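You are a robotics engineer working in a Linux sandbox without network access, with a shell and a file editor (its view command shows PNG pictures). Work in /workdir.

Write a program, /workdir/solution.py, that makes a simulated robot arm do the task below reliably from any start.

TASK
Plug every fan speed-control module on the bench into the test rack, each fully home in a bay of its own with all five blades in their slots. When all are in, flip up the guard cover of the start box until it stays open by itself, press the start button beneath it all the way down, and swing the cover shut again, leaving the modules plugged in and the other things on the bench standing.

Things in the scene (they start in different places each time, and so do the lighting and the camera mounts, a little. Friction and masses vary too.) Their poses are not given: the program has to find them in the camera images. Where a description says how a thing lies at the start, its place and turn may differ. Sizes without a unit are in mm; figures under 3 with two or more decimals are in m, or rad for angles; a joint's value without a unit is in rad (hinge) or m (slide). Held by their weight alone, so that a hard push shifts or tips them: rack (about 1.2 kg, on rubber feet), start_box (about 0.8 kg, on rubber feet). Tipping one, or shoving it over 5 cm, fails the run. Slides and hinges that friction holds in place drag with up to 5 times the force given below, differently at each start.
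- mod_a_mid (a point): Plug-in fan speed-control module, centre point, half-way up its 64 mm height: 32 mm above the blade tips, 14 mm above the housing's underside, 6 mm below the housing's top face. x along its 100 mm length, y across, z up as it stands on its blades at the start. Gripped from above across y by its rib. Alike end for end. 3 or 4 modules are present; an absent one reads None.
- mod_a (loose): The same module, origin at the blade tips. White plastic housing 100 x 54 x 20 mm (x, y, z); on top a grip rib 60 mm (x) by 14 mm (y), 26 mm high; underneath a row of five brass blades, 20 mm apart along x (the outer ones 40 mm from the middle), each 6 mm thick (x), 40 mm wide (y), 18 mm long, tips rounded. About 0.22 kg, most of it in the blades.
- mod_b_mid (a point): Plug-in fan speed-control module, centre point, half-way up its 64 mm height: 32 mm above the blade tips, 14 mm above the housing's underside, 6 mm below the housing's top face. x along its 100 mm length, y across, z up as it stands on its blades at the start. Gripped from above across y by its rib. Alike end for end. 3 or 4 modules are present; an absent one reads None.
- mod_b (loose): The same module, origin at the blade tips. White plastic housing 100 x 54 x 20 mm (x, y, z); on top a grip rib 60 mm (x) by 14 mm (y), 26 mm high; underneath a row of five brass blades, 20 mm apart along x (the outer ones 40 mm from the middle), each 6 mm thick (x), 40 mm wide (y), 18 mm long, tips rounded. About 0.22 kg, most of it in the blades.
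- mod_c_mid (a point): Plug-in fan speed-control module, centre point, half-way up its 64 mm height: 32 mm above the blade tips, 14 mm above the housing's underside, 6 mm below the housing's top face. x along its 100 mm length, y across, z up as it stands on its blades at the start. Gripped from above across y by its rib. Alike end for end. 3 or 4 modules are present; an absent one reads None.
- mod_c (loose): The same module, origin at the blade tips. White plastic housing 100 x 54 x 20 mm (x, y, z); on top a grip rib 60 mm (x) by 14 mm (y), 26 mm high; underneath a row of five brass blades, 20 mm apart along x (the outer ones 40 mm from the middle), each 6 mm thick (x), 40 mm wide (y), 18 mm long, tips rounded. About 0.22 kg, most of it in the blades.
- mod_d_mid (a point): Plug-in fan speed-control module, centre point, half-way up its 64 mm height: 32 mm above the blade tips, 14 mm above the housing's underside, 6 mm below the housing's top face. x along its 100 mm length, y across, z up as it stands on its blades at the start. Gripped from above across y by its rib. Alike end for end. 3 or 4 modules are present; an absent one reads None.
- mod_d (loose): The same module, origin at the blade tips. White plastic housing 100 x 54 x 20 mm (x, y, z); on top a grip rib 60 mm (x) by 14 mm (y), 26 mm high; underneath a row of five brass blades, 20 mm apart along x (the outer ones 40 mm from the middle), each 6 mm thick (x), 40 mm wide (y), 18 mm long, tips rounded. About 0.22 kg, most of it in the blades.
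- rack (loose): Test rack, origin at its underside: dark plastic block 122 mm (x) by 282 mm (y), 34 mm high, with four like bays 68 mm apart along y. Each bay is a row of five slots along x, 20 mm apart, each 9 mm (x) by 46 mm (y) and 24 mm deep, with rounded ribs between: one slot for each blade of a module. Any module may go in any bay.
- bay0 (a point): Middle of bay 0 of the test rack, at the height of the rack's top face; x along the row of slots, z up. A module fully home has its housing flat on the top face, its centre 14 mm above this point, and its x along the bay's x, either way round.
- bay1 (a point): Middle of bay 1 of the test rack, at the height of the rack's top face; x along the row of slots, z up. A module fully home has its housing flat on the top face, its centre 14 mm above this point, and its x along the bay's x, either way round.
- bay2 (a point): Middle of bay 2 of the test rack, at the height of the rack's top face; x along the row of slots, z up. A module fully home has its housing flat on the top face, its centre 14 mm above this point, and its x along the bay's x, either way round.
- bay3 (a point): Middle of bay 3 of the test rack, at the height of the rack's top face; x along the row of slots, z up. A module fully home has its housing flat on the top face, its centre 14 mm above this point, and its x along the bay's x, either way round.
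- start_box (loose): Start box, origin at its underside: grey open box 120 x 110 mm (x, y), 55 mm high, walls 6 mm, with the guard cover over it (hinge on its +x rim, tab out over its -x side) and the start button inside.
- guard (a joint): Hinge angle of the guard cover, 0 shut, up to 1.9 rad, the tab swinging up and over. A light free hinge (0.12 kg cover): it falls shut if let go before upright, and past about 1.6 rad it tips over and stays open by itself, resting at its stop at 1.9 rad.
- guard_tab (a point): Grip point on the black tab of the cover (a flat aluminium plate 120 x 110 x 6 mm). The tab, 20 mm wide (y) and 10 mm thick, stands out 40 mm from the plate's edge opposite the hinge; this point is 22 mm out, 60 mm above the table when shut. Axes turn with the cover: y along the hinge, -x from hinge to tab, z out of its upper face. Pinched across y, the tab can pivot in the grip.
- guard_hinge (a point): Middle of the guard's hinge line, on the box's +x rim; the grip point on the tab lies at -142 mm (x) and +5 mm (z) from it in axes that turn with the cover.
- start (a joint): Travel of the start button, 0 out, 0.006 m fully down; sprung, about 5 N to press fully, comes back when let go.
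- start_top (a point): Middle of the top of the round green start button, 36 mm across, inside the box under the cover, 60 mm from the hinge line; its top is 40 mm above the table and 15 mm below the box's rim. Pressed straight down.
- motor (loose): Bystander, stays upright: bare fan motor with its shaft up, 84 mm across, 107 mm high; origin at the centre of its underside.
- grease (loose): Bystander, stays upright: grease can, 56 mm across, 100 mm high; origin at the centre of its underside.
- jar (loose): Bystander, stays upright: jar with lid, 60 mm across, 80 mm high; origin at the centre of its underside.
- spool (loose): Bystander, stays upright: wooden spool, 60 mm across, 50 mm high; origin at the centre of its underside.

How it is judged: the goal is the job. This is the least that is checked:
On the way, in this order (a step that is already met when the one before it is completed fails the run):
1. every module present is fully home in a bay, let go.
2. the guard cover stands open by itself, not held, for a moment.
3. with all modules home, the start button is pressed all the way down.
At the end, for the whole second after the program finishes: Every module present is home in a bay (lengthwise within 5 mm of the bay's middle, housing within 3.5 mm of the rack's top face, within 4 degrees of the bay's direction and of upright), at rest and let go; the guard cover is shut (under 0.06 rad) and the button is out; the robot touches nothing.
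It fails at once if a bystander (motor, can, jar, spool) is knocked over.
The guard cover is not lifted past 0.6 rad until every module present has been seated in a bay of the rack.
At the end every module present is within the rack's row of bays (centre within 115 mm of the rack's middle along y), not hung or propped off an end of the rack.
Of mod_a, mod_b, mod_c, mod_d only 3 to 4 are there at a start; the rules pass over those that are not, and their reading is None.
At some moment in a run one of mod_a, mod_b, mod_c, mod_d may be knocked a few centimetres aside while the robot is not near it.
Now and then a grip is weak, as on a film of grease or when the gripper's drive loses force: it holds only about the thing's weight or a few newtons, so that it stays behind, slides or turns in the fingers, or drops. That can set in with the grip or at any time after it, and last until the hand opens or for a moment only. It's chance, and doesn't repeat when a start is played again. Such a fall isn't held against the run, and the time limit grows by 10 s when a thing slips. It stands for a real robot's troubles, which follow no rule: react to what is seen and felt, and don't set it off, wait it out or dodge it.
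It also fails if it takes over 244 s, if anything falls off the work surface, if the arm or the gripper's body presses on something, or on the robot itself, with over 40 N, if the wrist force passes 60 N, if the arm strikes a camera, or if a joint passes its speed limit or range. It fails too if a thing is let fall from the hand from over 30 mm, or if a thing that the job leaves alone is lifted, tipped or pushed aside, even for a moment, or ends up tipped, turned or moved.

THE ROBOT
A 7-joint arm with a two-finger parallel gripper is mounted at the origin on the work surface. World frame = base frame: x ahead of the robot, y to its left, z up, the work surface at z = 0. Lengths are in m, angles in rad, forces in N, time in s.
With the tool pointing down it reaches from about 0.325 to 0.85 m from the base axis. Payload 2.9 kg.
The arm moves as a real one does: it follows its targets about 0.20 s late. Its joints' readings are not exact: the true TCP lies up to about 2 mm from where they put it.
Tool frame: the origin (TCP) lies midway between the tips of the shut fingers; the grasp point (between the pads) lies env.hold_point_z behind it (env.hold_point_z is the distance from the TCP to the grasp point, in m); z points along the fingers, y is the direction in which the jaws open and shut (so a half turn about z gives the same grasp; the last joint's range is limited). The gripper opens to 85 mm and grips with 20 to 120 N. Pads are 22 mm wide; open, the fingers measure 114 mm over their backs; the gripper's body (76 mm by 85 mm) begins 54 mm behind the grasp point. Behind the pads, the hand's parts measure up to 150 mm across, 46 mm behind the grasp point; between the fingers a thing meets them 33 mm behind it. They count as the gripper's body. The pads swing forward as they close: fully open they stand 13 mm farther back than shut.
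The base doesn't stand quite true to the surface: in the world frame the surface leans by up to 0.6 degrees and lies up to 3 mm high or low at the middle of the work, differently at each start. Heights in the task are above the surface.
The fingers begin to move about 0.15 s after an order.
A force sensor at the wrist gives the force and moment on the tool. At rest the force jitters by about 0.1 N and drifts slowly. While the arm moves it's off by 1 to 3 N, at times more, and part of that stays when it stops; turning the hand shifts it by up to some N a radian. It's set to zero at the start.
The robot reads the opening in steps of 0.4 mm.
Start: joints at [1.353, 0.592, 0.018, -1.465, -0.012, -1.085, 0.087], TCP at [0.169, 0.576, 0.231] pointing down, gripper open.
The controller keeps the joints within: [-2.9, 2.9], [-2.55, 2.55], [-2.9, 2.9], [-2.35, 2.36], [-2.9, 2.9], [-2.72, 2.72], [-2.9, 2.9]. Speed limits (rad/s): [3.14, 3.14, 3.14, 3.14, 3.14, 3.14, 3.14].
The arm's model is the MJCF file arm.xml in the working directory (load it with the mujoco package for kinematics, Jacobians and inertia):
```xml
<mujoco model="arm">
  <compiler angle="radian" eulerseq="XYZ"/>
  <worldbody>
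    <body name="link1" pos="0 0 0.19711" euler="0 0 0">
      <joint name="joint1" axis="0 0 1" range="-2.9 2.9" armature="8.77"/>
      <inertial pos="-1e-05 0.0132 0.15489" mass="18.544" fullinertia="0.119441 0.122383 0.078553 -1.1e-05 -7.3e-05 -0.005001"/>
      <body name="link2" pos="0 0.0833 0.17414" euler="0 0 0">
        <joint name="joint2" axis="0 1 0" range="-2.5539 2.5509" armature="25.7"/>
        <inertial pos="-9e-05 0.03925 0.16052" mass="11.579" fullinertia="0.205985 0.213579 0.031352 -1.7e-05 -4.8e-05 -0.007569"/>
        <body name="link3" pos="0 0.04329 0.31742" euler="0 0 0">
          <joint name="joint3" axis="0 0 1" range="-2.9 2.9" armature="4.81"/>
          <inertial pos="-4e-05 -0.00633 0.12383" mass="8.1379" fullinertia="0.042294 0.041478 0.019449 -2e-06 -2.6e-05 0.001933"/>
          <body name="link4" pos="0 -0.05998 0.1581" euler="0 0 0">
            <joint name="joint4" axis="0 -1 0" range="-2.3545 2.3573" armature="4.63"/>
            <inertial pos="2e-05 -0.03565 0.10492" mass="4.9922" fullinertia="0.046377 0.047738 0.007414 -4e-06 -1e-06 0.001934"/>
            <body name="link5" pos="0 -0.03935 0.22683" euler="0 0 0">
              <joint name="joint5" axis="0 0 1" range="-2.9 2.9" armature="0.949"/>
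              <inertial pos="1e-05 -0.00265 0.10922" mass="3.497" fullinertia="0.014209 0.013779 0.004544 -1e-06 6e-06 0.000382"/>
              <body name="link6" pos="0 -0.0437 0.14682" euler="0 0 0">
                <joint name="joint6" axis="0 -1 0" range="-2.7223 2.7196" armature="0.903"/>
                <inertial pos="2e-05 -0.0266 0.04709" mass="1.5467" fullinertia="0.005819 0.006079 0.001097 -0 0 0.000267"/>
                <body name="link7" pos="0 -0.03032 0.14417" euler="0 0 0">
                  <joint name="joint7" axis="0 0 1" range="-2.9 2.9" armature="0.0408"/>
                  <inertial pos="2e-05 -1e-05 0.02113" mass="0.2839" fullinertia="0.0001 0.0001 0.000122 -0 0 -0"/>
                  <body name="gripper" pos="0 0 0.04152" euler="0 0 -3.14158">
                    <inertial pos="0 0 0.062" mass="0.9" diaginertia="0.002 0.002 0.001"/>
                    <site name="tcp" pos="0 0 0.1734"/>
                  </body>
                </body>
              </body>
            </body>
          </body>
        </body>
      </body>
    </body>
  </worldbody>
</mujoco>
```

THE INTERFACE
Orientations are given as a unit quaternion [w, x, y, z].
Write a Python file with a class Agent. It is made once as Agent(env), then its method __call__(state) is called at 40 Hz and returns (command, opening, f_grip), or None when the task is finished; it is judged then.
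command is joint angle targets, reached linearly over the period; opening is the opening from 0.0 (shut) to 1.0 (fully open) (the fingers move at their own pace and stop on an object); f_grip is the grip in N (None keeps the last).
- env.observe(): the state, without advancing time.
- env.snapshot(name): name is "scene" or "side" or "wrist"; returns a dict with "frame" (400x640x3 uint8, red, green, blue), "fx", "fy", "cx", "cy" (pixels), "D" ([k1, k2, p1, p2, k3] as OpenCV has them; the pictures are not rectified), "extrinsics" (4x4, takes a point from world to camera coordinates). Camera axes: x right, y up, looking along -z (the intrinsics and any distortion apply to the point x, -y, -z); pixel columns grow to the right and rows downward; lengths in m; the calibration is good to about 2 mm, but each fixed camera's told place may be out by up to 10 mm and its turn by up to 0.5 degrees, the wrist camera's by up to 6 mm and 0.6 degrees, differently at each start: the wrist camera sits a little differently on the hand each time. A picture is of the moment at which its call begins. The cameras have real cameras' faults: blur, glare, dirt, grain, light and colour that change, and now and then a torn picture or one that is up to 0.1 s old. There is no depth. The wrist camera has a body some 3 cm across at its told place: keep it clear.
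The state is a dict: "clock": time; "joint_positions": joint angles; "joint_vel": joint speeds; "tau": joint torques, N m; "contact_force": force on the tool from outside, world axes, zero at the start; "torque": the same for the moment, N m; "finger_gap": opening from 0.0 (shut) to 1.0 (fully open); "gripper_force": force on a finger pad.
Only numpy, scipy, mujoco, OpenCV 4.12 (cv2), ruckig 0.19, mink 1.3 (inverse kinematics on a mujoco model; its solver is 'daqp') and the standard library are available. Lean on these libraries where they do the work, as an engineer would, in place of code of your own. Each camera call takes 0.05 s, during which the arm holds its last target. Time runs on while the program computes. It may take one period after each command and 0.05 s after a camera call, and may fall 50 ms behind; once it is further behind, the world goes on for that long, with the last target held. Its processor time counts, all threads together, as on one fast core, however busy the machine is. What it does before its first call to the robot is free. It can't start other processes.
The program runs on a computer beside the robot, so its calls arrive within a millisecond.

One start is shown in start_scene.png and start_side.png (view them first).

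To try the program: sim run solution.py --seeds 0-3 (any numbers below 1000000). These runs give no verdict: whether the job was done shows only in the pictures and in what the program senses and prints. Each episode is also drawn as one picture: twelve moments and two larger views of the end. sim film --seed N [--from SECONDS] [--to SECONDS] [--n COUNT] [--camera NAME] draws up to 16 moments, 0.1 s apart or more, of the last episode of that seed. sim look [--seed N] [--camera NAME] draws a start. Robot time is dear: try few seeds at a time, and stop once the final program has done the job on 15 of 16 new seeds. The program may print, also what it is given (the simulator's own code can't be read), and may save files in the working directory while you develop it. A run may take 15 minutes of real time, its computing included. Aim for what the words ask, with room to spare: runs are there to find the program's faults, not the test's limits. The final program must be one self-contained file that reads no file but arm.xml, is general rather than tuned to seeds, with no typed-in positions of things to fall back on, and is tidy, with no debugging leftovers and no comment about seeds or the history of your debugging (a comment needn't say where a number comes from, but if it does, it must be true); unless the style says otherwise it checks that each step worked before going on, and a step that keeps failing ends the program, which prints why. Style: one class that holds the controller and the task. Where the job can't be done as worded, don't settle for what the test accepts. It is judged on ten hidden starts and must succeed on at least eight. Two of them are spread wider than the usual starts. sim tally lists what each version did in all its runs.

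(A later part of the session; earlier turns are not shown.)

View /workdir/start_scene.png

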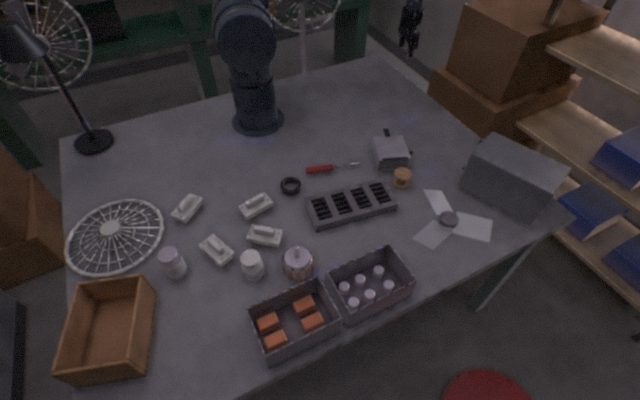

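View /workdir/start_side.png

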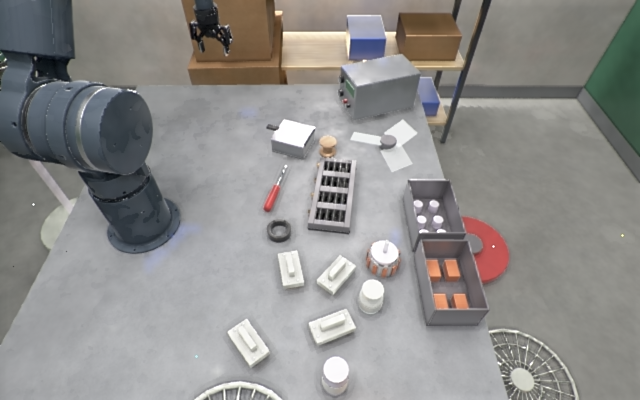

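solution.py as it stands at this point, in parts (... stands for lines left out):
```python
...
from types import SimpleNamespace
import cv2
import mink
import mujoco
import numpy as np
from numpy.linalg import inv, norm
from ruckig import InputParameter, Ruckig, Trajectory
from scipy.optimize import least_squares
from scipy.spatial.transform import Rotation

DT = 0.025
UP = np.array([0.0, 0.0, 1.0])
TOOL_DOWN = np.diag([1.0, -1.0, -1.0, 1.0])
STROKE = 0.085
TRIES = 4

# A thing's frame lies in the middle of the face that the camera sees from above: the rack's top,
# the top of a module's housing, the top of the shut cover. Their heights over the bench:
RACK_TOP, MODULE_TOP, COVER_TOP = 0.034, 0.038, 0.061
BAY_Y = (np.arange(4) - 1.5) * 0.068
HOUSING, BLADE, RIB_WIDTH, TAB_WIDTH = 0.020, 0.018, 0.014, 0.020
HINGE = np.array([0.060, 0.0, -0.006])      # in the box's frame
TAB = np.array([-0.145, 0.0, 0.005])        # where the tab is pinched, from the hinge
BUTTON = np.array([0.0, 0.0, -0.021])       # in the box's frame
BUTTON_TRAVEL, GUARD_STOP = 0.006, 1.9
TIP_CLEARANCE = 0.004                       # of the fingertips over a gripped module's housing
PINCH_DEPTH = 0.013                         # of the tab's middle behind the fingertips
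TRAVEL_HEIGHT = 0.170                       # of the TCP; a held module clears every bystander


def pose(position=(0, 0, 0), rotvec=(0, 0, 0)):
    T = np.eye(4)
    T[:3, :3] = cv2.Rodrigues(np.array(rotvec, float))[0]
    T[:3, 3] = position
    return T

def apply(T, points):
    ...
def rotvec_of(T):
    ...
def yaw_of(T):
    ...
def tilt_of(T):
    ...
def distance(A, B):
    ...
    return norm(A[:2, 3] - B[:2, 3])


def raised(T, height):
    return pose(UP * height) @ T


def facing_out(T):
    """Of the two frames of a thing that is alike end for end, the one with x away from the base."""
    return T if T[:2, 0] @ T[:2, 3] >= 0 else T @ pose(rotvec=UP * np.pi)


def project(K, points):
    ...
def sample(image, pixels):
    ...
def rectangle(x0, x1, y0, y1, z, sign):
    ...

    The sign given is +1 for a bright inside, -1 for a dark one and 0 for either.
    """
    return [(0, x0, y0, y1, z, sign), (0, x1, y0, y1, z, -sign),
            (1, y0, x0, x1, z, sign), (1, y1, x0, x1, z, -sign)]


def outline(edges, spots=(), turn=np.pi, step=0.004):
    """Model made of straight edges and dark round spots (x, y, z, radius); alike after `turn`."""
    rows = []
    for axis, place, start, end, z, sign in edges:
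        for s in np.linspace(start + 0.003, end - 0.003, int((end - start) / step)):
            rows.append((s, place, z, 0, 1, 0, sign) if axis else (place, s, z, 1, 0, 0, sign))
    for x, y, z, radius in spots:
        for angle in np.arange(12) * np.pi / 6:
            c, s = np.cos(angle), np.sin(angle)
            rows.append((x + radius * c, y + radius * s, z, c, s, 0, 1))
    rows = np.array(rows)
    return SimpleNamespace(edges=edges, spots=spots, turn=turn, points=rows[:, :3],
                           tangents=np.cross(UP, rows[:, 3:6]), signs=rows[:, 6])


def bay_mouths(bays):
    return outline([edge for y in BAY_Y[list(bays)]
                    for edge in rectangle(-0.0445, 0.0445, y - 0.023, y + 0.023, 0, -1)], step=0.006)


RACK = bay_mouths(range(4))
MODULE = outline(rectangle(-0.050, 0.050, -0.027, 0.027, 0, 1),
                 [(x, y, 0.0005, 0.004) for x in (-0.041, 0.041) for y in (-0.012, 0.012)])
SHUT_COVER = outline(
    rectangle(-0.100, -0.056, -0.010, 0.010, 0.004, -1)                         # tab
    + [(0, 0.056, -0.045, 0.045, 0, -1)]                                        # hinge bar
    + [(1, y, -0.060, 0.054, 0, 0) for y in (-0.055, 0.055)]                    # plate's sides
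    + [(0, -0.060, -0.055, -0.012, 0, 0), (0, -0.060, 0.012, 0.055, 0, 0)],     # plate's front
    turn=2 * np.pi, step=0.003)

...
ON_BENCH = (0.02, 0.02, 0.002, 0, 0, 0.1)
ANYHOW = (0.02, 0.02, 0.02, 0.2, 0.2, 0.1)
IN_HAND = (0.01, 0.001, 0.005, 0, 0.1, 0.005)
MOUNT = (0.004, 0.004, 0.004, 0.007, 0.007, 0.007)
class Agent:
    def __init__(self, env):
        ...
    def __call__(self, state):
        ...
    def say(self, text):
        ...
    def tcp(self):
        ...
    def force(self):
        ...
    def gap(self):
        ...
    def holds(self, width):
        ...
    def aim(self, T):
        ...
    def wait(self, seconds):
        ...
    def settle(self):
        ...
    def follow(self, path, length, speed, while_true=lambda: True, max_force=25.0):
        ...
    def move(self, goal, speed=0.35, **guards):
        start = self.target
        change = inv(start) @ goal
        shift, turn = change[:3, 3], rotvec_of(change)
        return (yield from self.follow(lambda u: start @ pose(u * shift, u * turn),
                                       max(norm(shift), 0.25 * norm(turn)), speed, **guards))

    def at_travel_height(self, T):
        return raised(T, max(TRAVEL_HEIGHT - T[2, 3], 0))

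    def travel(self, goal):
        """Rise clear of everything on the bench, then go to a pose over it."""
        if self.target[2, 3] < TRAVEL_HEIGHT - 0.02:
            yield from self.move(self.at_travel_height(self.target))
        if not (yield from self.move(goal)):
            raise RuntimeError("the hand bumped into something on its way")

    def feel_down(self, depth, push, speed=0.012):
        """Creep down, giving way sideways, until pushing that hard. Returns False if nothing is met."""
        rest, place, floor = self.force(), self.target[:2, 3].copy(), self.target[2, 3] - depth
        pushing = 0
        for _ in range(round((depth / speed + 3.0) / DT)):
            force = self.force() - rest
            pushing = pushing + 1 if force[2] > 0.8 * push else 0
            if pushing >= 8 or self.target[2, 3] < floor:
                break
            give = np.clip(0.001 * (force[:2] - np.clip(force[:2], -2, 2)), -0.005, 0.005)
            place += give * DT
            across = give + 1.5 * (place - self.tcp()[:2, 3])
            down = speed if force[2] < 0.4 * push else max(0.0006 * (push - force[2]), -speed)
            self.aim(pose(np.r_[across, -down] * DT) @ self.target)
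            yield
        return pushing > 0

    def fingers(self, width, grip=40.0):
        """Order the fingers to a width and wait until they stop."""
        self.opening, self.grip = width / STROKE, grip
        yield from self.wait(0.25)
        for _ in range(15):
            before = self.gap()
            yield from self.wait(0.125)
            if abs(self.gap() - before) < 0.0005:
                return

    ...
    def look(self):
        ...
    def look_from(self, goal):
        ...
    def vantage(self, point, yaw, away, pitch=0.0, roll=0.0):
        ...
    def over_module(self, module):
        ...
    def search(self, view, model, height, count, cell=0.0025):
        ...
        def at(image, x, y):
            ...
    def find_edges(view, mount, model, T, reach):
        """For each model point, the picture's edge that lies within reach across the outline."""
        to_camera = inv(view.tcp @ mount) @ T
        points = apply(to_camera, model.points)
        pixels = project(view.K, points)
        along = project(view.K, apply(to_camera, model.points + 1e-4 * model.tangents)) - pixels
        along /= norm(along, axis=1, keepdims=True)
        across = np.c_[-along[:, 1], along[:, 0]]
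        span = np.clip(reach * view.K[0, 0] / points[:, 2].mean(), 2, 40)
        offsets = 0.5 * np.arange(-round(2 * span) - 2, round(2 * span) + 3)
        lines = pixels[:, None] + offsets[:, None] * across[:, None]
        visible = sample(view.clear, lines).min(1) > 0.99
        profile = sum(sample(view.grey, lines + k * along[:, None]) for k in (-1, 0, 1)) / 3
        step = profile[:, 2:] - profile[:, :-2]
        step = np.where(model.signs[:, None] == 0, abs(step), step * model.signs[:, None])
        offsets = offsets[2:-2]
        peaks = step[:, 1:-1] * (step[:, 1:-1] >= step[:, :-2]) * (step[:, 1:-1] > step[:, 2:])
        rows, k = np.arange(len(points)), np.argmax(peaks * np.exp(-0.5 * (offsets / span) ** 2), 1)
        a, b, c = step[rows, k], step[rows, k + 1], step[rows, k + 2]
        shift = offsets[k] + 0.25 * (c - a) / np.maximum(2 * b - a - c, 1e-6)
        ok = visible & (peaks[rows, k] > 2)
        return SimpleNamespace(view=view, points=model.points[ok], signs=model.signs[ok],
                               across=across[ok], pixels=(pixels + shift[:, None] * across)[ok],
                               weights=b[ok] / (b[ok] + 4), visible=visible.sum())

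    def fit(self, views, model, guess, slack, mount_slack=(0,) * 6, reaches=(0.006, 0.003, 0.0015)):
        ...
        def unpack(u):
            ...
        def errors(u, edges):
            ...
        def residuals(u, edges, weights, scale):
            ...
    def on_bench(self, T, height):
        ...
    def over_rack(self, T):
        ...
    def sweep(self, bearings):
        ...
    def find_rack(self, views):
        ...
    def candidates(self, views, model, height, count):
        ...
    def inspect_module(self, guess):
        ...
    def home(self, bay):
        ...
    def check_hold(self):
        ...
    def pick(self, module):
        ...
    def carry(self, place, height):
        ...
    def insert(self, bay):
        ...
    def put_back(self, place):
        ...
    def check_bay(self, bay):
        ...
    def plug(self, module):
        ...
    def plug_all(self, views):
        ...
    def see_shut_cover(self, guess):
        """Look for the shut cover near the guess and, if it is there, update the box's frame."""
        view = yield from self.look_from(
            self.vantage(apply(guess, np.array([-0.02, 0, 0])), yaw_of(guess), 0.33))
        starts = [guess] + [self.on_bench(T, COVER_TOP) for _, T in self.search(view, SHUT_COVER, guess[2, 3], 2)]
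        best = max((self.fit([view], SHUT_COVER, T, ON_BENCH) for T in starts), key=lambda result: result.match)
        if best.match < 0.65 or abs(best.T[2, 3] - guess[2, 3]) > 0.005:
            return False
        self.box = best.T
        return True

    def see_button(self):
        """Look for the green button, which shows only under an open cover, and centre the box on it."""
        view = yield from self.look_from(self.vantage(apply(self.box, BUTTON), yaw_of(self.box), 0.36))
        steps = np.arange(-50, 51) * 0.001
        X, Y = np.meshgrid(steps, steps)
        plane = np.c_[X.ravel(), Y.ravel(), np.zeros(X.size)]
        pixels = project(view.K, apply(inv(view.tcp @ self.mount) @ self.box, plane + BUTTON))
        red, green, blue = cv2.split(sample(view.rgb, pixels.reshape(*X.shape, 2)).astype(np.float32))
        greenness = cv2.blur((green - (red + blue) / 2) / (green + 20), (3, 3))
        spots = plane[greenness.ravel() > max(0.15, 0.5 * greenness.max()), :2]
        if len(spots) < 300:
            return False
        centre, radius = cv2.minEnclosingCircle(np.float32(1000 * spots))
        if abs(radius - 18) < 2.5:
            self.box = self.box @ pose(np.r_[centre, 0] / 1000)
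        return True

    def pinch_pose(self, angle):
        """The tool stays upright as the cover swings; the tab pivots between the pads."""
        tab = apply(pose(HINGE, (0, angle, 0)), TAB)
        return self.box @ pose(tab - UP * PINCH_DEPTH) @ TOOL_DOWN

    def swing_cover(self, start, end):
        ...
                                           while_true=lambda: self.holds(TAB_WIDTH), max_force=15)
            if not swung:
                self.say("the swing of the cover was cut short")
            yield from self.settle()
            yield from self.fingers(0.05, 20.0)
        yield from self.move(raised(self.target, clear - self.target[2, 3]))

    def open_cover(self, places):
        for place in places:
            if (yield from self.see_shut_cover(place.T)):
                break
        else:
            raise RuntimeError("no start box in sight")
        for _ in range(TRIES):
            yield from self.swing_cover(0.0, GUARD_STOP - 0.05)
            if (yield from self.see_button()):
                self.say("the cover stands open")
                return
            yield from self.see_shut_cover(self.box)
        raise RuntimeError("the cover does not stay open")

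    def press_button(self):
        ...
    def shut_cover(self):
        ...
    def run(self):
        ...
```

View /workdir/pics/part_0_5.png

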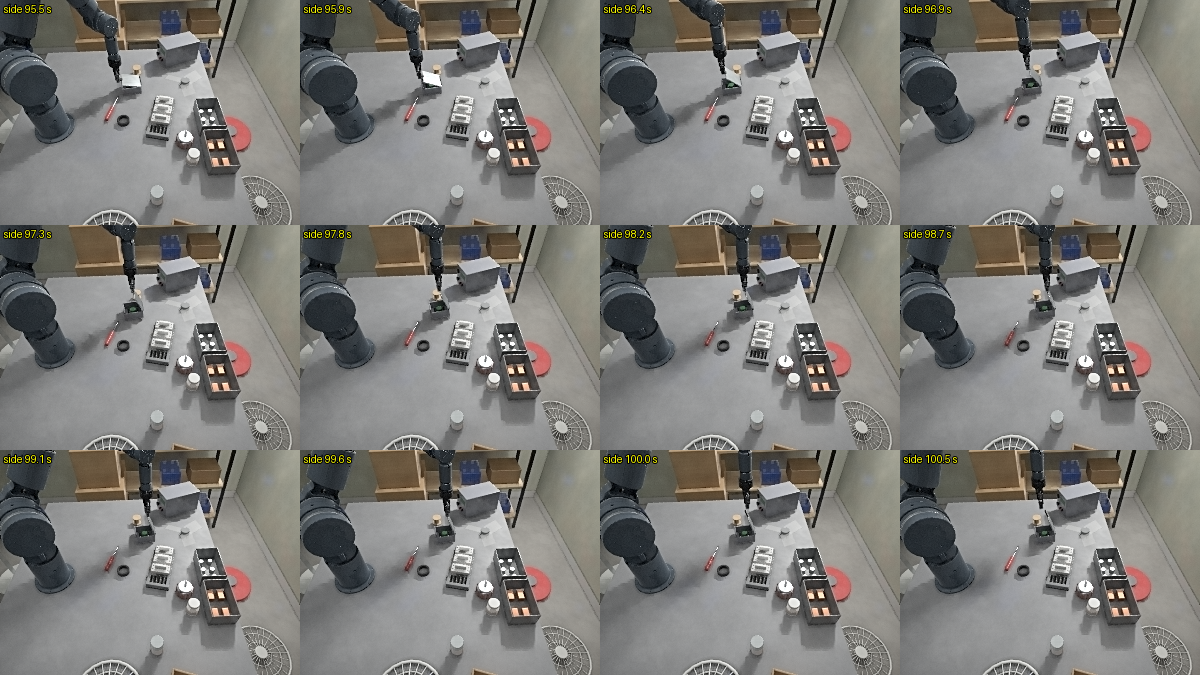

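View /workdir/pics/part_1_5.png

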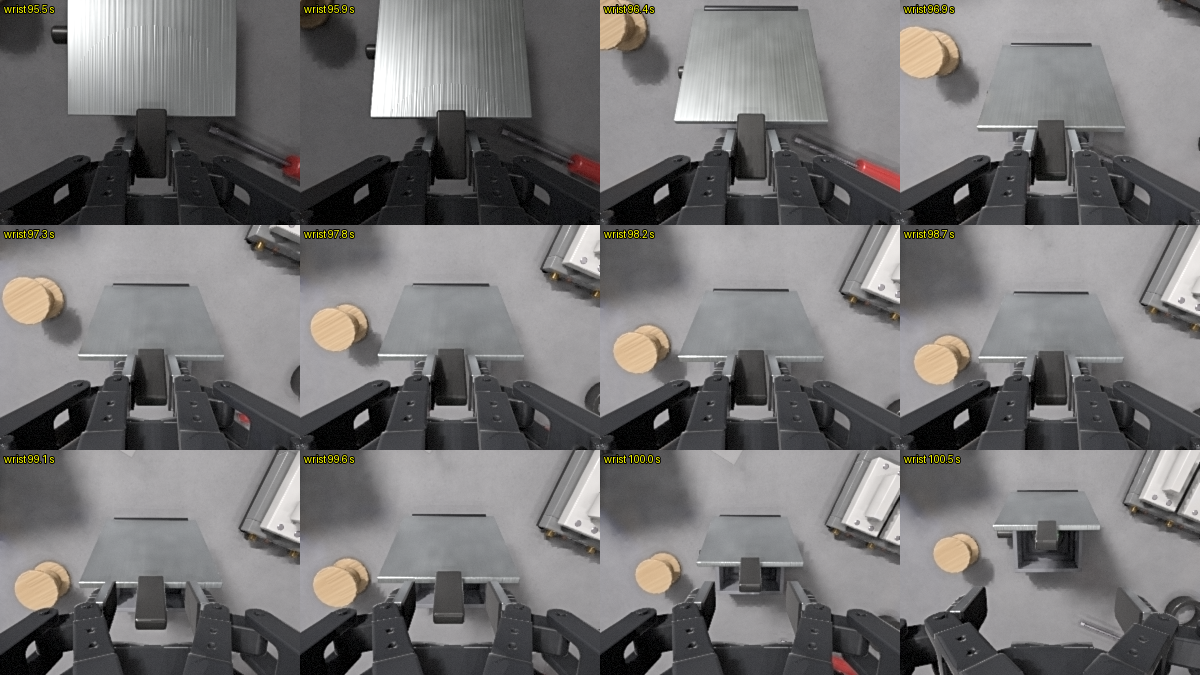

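```bash
cd /workdir; cat > dev/off.py <<'E'
import sys;sys.path.insert(0,'/workdir')
from solution import *
import pickle
np.set_printoptions(precision=2,suppress=True,linewidth=170)
def fmt(T): return f"{T[:3,3]*1e3} {np.degrees(Rotation.from_matrix(T[:3,:3]).as_euler('xyz'))}"
def load(s):
    V,L,M,R=pickle.load(open(f'/workdir/dev/s{s}.pkl','rb'));W=[]
    for v in V:
        v=SimpleNamespace(**v);v.grey=cv2.GaussianBlur(cv2.cvtColor(v.rgb.astype('f4'),cv2.COLOR_RGB2GRAY),(0,0),.7);v.clear=np.zeros_like(v.grey);v.clear[4:222,4:-4]=1;W.append(v)
    a=Agent(SimpleNamespace(observe=lambda:dict(clock=0,joint_positions=np.array([1.353,0.592,0.018,-1.465,-0.012,-1.085,0.087]))));a.mount=M;a.rack=R
    return a,W
E
cat > dev/t2.py <<'E'
from off import *
a,V=load(5)
out=[]
for i,T in ((11,pose((.5024,-.2588,.0313),UP*.412)),(15,a.home(3)),(26,a.home(1)),(26,a.home(2)),(26,a.home(3)),(19,V[19].tcp@TOOL_DOWN@pose((.0017,0,-.005))),(17,V[17].tcp@TOOL_DOWN@pose((.0017,0,-.005))),(12,V[12].tcp@TOOL_DOWN@pose((.0017,0,-.005)))):
    v=V[i];f=a.fit([v],outline(MODULE.edges),T,(.01,.01,.003,0,0,.05));print(i,fmt(inv(T)@f.T),f.match)
    for x,y,_,_ in MODULE.spots:
        if i in(19,17,12) and x<0: continue
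        e=a.find_edges(v,a.mount,outline([],[(x,y,0,.004)]),f.T,.002);C=inv(f.T)@v.tcp@a.mount
        d=np.c_[e.pixels,np.ones(len(e.pixels))]@inv(v.K).T@C[:3,:3].T;p=(C[:3,3]-d*C[2,3]/d[:,2:])[:,:2]*1e3
        print('   ',least_squares(lambda q:norm(p-q[:2],axis=1)-q[2],[x*1e3,y*1e3,4],loss='cauchy',f_scale=.3).x,(d[:,:2]/-d[:,2:]).mean(0))
    g=np.arange(-225,225)*.00027;X,Y=np.meshgrid(g,g)
    out.append(sample(v.rgb,project(v.K,apply(inv(v.tcp@a.mount)@f.T,np.c_[X.ravel(),Y.ravel(),0*X.ravel()])).reshape(450,450,2))[...,::-1])
cv2.imwrite('/workdir/dev/z.png',np.vstack([np.hstack(out[:4]),np.hstack(out[4:])]))
E
python dev/t2.py
```

View /workdir/dev/z.png

```text
11 [ 0.07  0.07 -0.91] [0.   0.   0.07] 1.0
    [-42.65 -12.25   3.98] [-0.16 -0.04]
    [-42.66  11.97   3.96] [-0.16  0.05]
    [ 42.19 -12.35   3.94] [ 0.15 -0.04]
    [42.21 11.88  3.82] [0.15 0.05]
15 [-0.42  1.19 -1.46] [0.   0.   0.15] 0.9868421052631579
    [-42.31 -12.25   4.04] [-0.15 -0.06]
    [-42.3   11.94   3.85] [-0.15  0.03]
    [ 42.33 -12.27   3.95] [ 0.15 -0.06]
    [42.3  11.84  3.87] [0.15 0.03]
26 [ 1.07 -2.94 -2.46] [-0.    0.    0.14] 0.9868421052631579
    [-42.57 -12.39   4.21] [-0.15 -0.07]
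    [-42.65  11.98   4.04] [-0.15  0.02]
    [ 42.49 -12.49   4.03] [ 0.16 -0.07]
    [42.48 11.8   3.97] [0.16 0.02]
26 [ 0.85  0.68 -1.94] [0.   0.   0.32] 0.7894736842105263
    [-42.7  -11.78   4.06] [-0.15  0.2 ]
    [-42.61  12.46   3.92] [-0.15  0.29]
    [ 42.14 -11.87   3.98] [0.16 0.2 ]
    [42.05 12.21  4.13] [0.16 0.29]
26 [-1.14  1.19 -2.02] [0.   0.   0.08] 0.8552631578947368
    [-42.37 -11.2    4.32] [-0.16  0.45]
    [-42.53  12.91   4.15] [-0.16  0.54]
    [ 42.35 -11.19   4.52] [0.15 0.45]
    [42.34 12.97  4.61] [0.15 0.54]
19 [-0.07  0.45 -3.1 ] [-0.    0.    0.28] 0.8787878787878788
    [ 40.27 -13.36   4.07] [-0.13 -0.09]
    [40.33 11.54  4.21] [-0.13  0.07]
17 [ 0.16 -0.25  0.  ] [0.   0.   0.22] 0.8787878787878788
    [ 40.68 -12.22   3.98] [-0.13 -0.09]
    [40.79 12.14  4.05] [-0.13  0.07]
12 [-0.96  0.06 -0.83] [0.   0.   0.14] 0.9354838709677419
    [ 40.28 -12.37   4.05] [-0.14 -0.09]
    [40.33 12.07  3.99] [-0.14  0.07]
```

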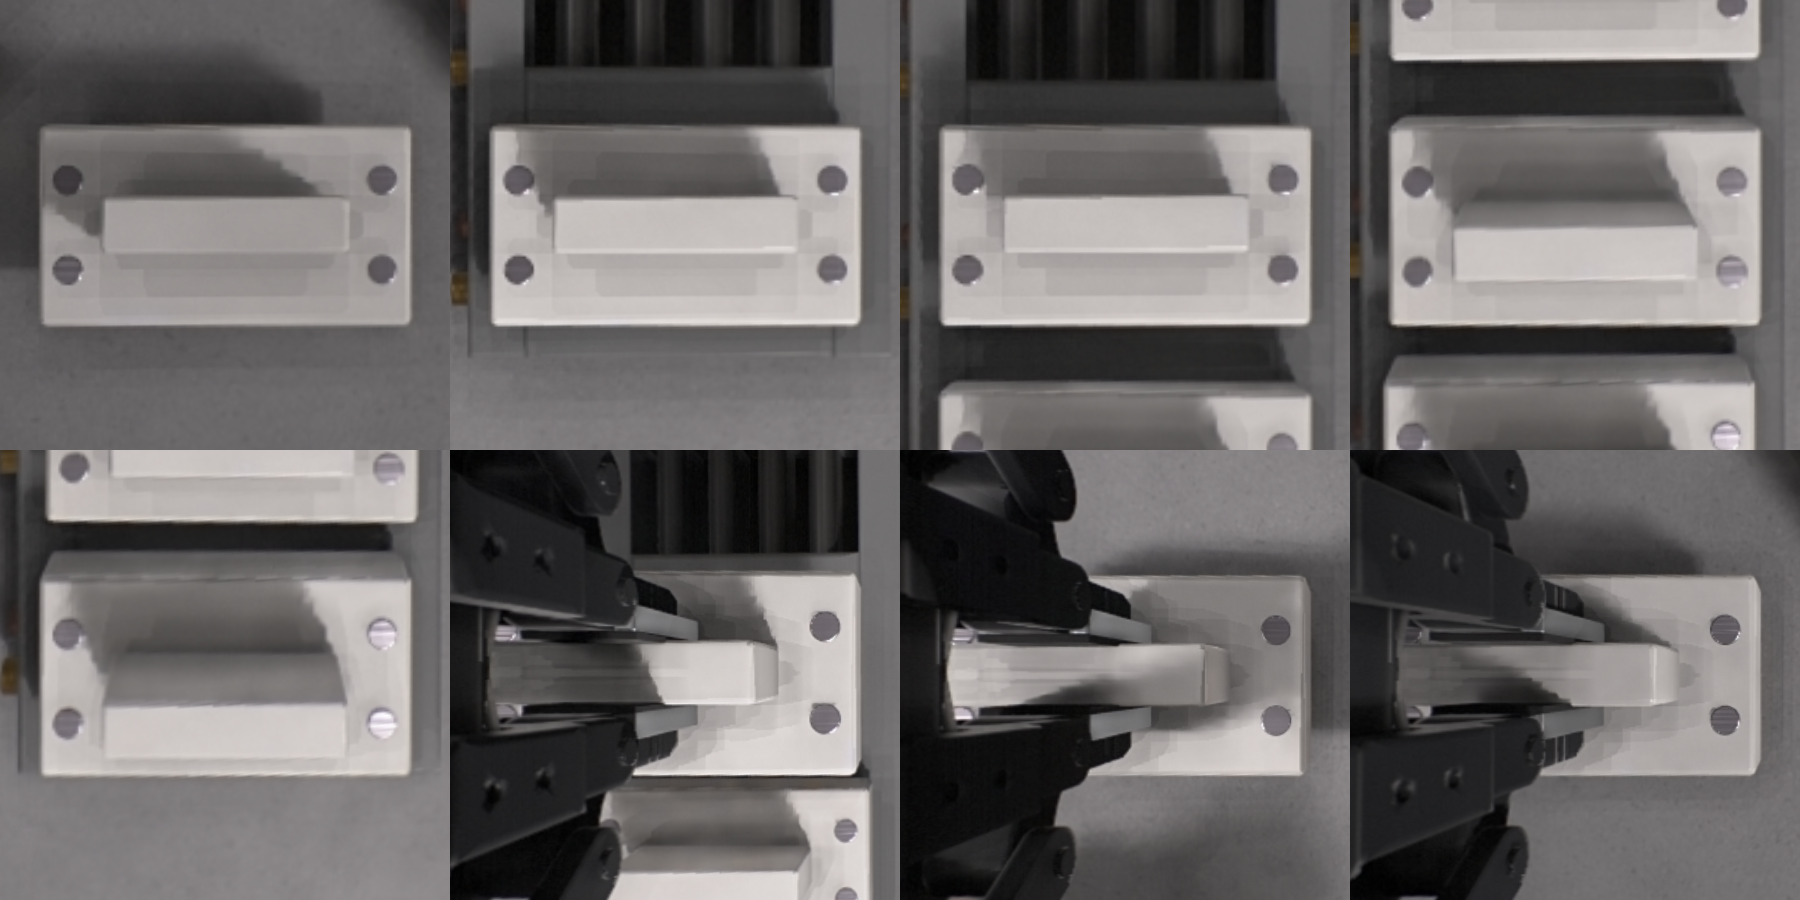

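```bash
cd /workdir; cat > dev/ed.py <<'E'
s=open('/workdir/solution.py').read()
def rep(a,b):
    global s
    assert s.count(a)==1,(s.count(a),a);s=s.replace(a,b)
def between(a,b,new):
    global s
    i=s.index(a);j=s.index(b,i+1);s=s[:i]+new+s[j:]
def save(): open('/workdir/solution.py','w').write(s)
E
cd dev; python - <<'E'
from ed import *
between('def outline(','def bay_mouths','''def outline(edges, spots=(), wall=0.0, turn=np.pi, step=0.004):
    """Model made of straight edges and dark round spots (x, y, z, radius); alike after `turn`.

    A bright block's edges have a wall below them: where it shows, its foot is the outline.
    """
    rows = []
    for axis, place, start, end, z, sign in edges:
        for s in np.linspace(start + 0.003, end - 0.003, int((end - start) / step)):
            rows.append(((s, place, z, 0, 1, 0) if axis else (place, s, z, 1, 0, 0)) + (sign, wall))
    for x, y, z, radius in spots:
        for angle in np.arange(12) * np.pi / 6:
            c, s = np.cos(angle), np.sin(angle)
            rows.append((x + radius * c, y + radius * s, z, c, s, 0, 1, 0))
    rows = np.array(rows)
    return SimpleNamespace(edges=edges, spots=spots, turn=turn, points=rows[:, :3], normals=rows[:, 3:6],
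                           tangents=np.cross(UP, rows[:, 3:6]), signs=rows[:, 6], walls=rows[:, 7])


''')
between('MODULE = outline','SHUT_COVER','''MODULE = outline(rectangle(-0.050, 0.050, -0.027, 0.027, -0.0005, 1),            # housing and screws
                 [(x, y, 0.0013, 0.004) for x in (-0.042, 0.042) for y in (-0.012, 0.012)], wall=0.019)
''')
rep('''        points = apply(to_camera, model.points)
''','''        outside = ((model.points - inv(to_camera)[:3, 3]) * model.normals).sum(1) * model.signs > 0
        contour = model.points - np.outer(model.walls * outside, UP)
        points = apply(to_camera, contour)
''')
rep('model.points + 1e-4','contour + 1e-4');rep('points=model.points[ok]','points=contour[ok]')
between('    def feel_down','    def fingers','''    def feel_down(self, depth, push, speed=0.012):
        """Creep down, giving way sideways, until pushing that hard. Returns False if nothing is met."""
        rest, floor = self.force(), self.target[2, 3] - depth - LAG * speed
        while self.target[2, 3] > floor:
            force = self.force() - rest
            if force[2] > push:
                self.aim(raised(self.target, LAG * speed))
                yield from self.wait(0.25)
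                return True
            give = np.clip(0.001 * (force[:2] - np.clip(force[:2], -2, 2)), -0.005, 0.005)
            self.aim(pose(np.r_[give, -speed] * DT) @ self.target)
            yield
        return False

''')
rep('DT = 0.025\n','DT, LAG = 0.025, 0.2\n')
rep('''TRIES = 4
''','''TRIES = 4
SHOULDER = np.array([0.0, 0.0, 0.371])
WRIST = np.array([0.0, 0.0, -0.359])        # in the tool's frame
SPAN = 0.40, 0.80                           # shoulder to wrist, elbow neither folded nor straight
''')
between('    def pinch_pose','    def open_cover','''    def pinch_pose(self, angle, lean):
        """Tool pose on the tab at a cover angle, leaning from upright the way the cover opens."""
        tab = apply(pose(HINGE, (0, angle, 0)), TAB)
        return self.box @ pose(tab, (0, lean, 0)) @ pose(-UP * PINCH_DEPTH) @ TOOL_DOWN

    def swing_path(self):
        """Tool pose as a function of the cover's angle.

        The friction of the tab pivoting between the pads can drag the box along when the cover is
        steep. So the hand turns with the cover as far as the arm's reach allows, and what pivoting
        remains is done while the cover is low.
        """
        def leans(angle):
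            return [lean for lean in np.linspace(-0.75, 0.75, 31)
                    if SPAN[0] < norm(apply(self.pinch_pose(angle, lean), WRIST) - SHOULDER) < SPAN[1]]

        first, last = min(leans(0), default=0), max(leans(GUARD_STOP), default=0)
        return lambda angle: self.pinch_pose(angle, np.clip(last + angle - GUARD_RELEASE, first, last))

    def swing_cover(self, start, end):
        """Pinch the tab, swing the cover from one angle to the other, let go and draw back."""
        path = self.swing_path()
        pinch, back = path(start), pose(-UP * 0.04)
        self.opening = 0.05 / STROKE
        yield from self.travel(at_least(pinch @ back, COVER_CLEARANCE))
        reached = yield from self.move(pinch @ back, 0.25, max_force=10)
        yield from self.settle()
        if reached and (yield from self.move(pinch, 0.05, max_force=6)):
            yield from self.settle()
            yield from self.fingers(0, 20.0)
            swung = yield from self.follow(lambda u: path(start + u * (end - start)),
                                           norm(TAB) * abs(end - start), 0.05,
                                           while_true=lambda: self.holds(TAB_WIDTH))
            if not swung:
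                self.say("the swing of the cover was cut short")
            yield from self.settle()
            yield from self.fingers(0.05, 20.0)
        yield from self.move(self.target @ back)
        yield from self.move(at_least(self.target, COVER_CLEARANCE))

''')
between('    def at_travel_height','    def travel','')
import ed,re
ed.s=re.sub(r'self\.at_travel_height\(([a-z.]+)\)',r'at_least(\1, TRAVEL_HEIGHT)',ed.s)
rep('def facing_out','''def at_least(T, height):
    return raised(T, max(height - T[2, 3], 0))


def facing_out''')
rep('GUARD_STOP - 0.05','GUARD_RELEASE')
rep('BUTTON_TRAVEL, GUARD_STOP = 0.006, 1.9\n','BUTTON_TRAVEL = 0.006\nGUARD_RELEASE, GUARD_STOP = 1.8, 1.9\n')
rep('clears every bystander\n','clears every bystander\nCOVER_CLEARANCE = 0.250                     # of the TCP; the fingers clear the open cover\n')
rep('yaw_of(self.box), 0.36','yaw_of(self.box), 0.37')
rep('-0.145, 0.0, 0.005','-0.148, 0.0, 0.005');rep('PINCH_DEPTH = 0.013','PINCH_DEPTH = 0.008')
save()
E
cat > t3.py <<'E'
from off import *
rng=np.random.default_rng(0)
for k in range(30):
    a,V=load(5);a.state.update(contact_force=np.zeros(3),finger_gap=.02/.085)
    b=[rng.uniform(.38,.58),rng.uniform(.24,.52),rng.uniform(-.55,.55)];a.box=pose((*b[:2],.061),UP*b[2])
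    def g():
        yield from a.travel(a.vantage(a.box[:3,3],b[2],.33))
        yield from a.swing_cover(0,1.8)
        yield from a.travel(a.vantage(a.box[:3,3],b[2],.35))
        yield from a.travel(a.box@pose(BUTTON)@TOOL_DOWN)
        yield from a.swing_cover(1.9,0)
        yield from a.travel(a.vantage(a.box[:3,3],b[2],.33))
    Q=[];E=[]
    for _ in g():
        a.state['joint_positions']=a.joints.q;Q.append(a.joints.q);E.append(norm((a.tcp()-a.target)[:3,3]))
    Q=np.array(Q);p=a.swing_path()
    print(np.array(b),np.array([rotvec_of(inv(a.box)@p(x)@TOOL_DOWN)[1] for x in(0,1.8)]),'err %.1f'%(max(E)*1e3),abs(Q).max(0),'v %.1f'%(abs(np.diff(Q,axis=0)).max()/DT),'q6 %.2f'%Q[:,5].max())
E
cd ..; python dev/t3.py
```

```text
[ 0.51  0.32 -0.5 ] [-0.75  0.55] err 0.0 [1.35 1.09 0.38 2.03 1.3  1.92 2.84] v 2.0 q6 -0.69
[0.38 0.47 0.45] [-0.4  0.2] err 15.1 [1.68 1.02 1.01 2.35 2.44 1.7  2.9 ] v 2.3 q6 1.05
[0.5  0.44 0.05] [-0.75  0.05] err 1.5 [1.64 1.02 0.67 2.34 2.   1.57 2.9 ] v 2.3 q6 -0.28
[ 0.57  0.47 -0.55] [-0.75  0.  ] err 0.0 [1.35 1.11 0.12 1.46 0.93 1.54 2.37] v 1.2 q6 -1.01
[0.55 0.25 0.25] [-0.35  0.15] err 0.0 [1.35 1.   0.31 2.28 1.18 1.64 1.42] v 1.9 q6 0.03
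[0.42 0.48 0.05] [-0.75  0.2 ] err 2.1 [1.93 1.33 0.79 2.35 1.78 1.67 2.9 ] v 2.3 q6 -0.01
[ 0.44  0.36 -0.52] [-0.75  0.75] err 0.0 [1.45 1.08 0.31 1.97 1.09 1.94 2.79] v 1.9 q6 -0.63
[0.4  0.43 0.16] [-0.6  0.3] err 14.1 [1.67 1.02 0.58 2.35 2.   1.77 2.9 ] v 2.3 q6 -0.10
[0.5  0.35 0.55] [-0.35  0.15] err 0.0 [1.35 1.02 0.33 2.27 0.68 1.67 0.83] v 1.5 q6 0.04
[0.58 0.43 0.17] [-0.75 -0.15] err 0.2 [1.63 1.17 0.82 1.98 2.9  1.36 2.74] v 2.3 q6 1.36
[ 0.52  0.35 -0.4 ] [-0.75  0.35] err 0.0 [1.37 1.03 0.34 2.04 1.4  1.77 2.83] v 2.1 q6 -0.69
[ 0.52  0.39 -0.21] [-0.75  0.15] err 0.3 [1.45 1.01 0.37 2.17 1.72 1.63 2.9 ] v 2.3 q6 -0.61
[0.48 0.49 0.48] [-0.65 -0.05] err 2.2 [1.67 0.98 0.69 2.09 2.9  1.47 2.9 ] v 2.3 q6 1.47
[ 0.45  0.4  -0.2 ] [-0.75  0.4 ] err 0.1 [1.56 1.05 0.4  2.16 1.53 1.83 2.9 ] v 2.3 q6 -0.42
[ 0.5   0.33 -0.12] [-0.75  0.3 ] err 23.3 [1.66 1.03 0.69 2.35 1.88 1.78 2.9 ] v 2.3 q6 -0.25
[0.56 0.3  0.14] [-0.5  0.1] err 9.4 [1.35 1.02 0.9  2.35 2.56 1.61 2.9 ] v 2.3 q6 1.06
[0.4  0.47 0.32] [-0.6  0.2] err 10.6 [1.91 1.1  0.82 2.35 2.18 1.71 2.9 ] v 2.3 q6 0.17
[ 0.43  0.49 -0.49] [-0.75  0.65] err 0.0 [1.47 1.12 0.29 1.59 0.88 1.9  2.54] v 1.7 q6 -0.80
[ 0.45  0.28 -0.05] [-0.25  0.55] err 2.2 [1.51 1.11 1.34 2.35 2.24 2.03 2.9 ] v 2.3 q6 1.08
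[ 0.54  0.3  -0.49] [-0.75  0.4 ] err 0.0 [1.35 1.05 0.37 2.03 1.38 1.82 2.83] v 2.0 q6 -0.69
[ 0.46  0.3  -0.45] [-0.75  0.75] err 0.1 [1.44 1.16 0.42 2.2  1.35 2.08 2.9 ] v 2.3 q6 -0.53
[0.5  0.32 0.19] [-0.35  0.25] err 8.3 [1.35 1.04 0.95 2.35 2.52 1.78 2.9 ] v 2.3 q6 1.01
[ 0.42  0.5  -0.15] [-0.75  0.25] err 0.0 [1.61 1.03 0.27 1.92 1.31 1.71 2.72] v 1.9 q6 -0.75
[0.4  0.42 0.47] [-0.3   0.25] err 1.7 [1.43 1.   0.87 2.35 2.62 1.73 2.9 ] v 2.3 q6 0.96
[ 0.47  0.51 -0.  ] [-0.75  0.  ] err 0.1 [1.59 1.01 0.37 2.05 1.67 1.5  2.82] v 2.3 q6 -0.62
[0.47 0.41 0.54] [-0.4  0.1] err 0.1 [1.35 1.   0.32 2.26 1.4  1.59 1.62] v 2.1 q6 0.08
[0.57 0.37 0.28] [-0.65 -0.05] err 7.5 [1.44 0.96 0.69 2.11 2.9  1.46 2.9 ] v 2.3 q6 1.46
[0.48 0.39 0.31] [-0.45  0.15] err 9.3 [1.43 1.01 0.87 2.35 2.56 1.66 2.9 ] v 2.3 q6 1.03
[0.46 0.45 0.23] [-0.75  0.1 ] err 4.3 [1.95 1.19 0.9  2.12 2.9  1.62 2.73] v 2.3 q6 1.62
[0.57 0.27 0.25] [-0.4  0.1] err 0.2 [1.35 1.01 0.32 2.25 1.47 1.61 1.71] v 2.3 q6 0.07
```

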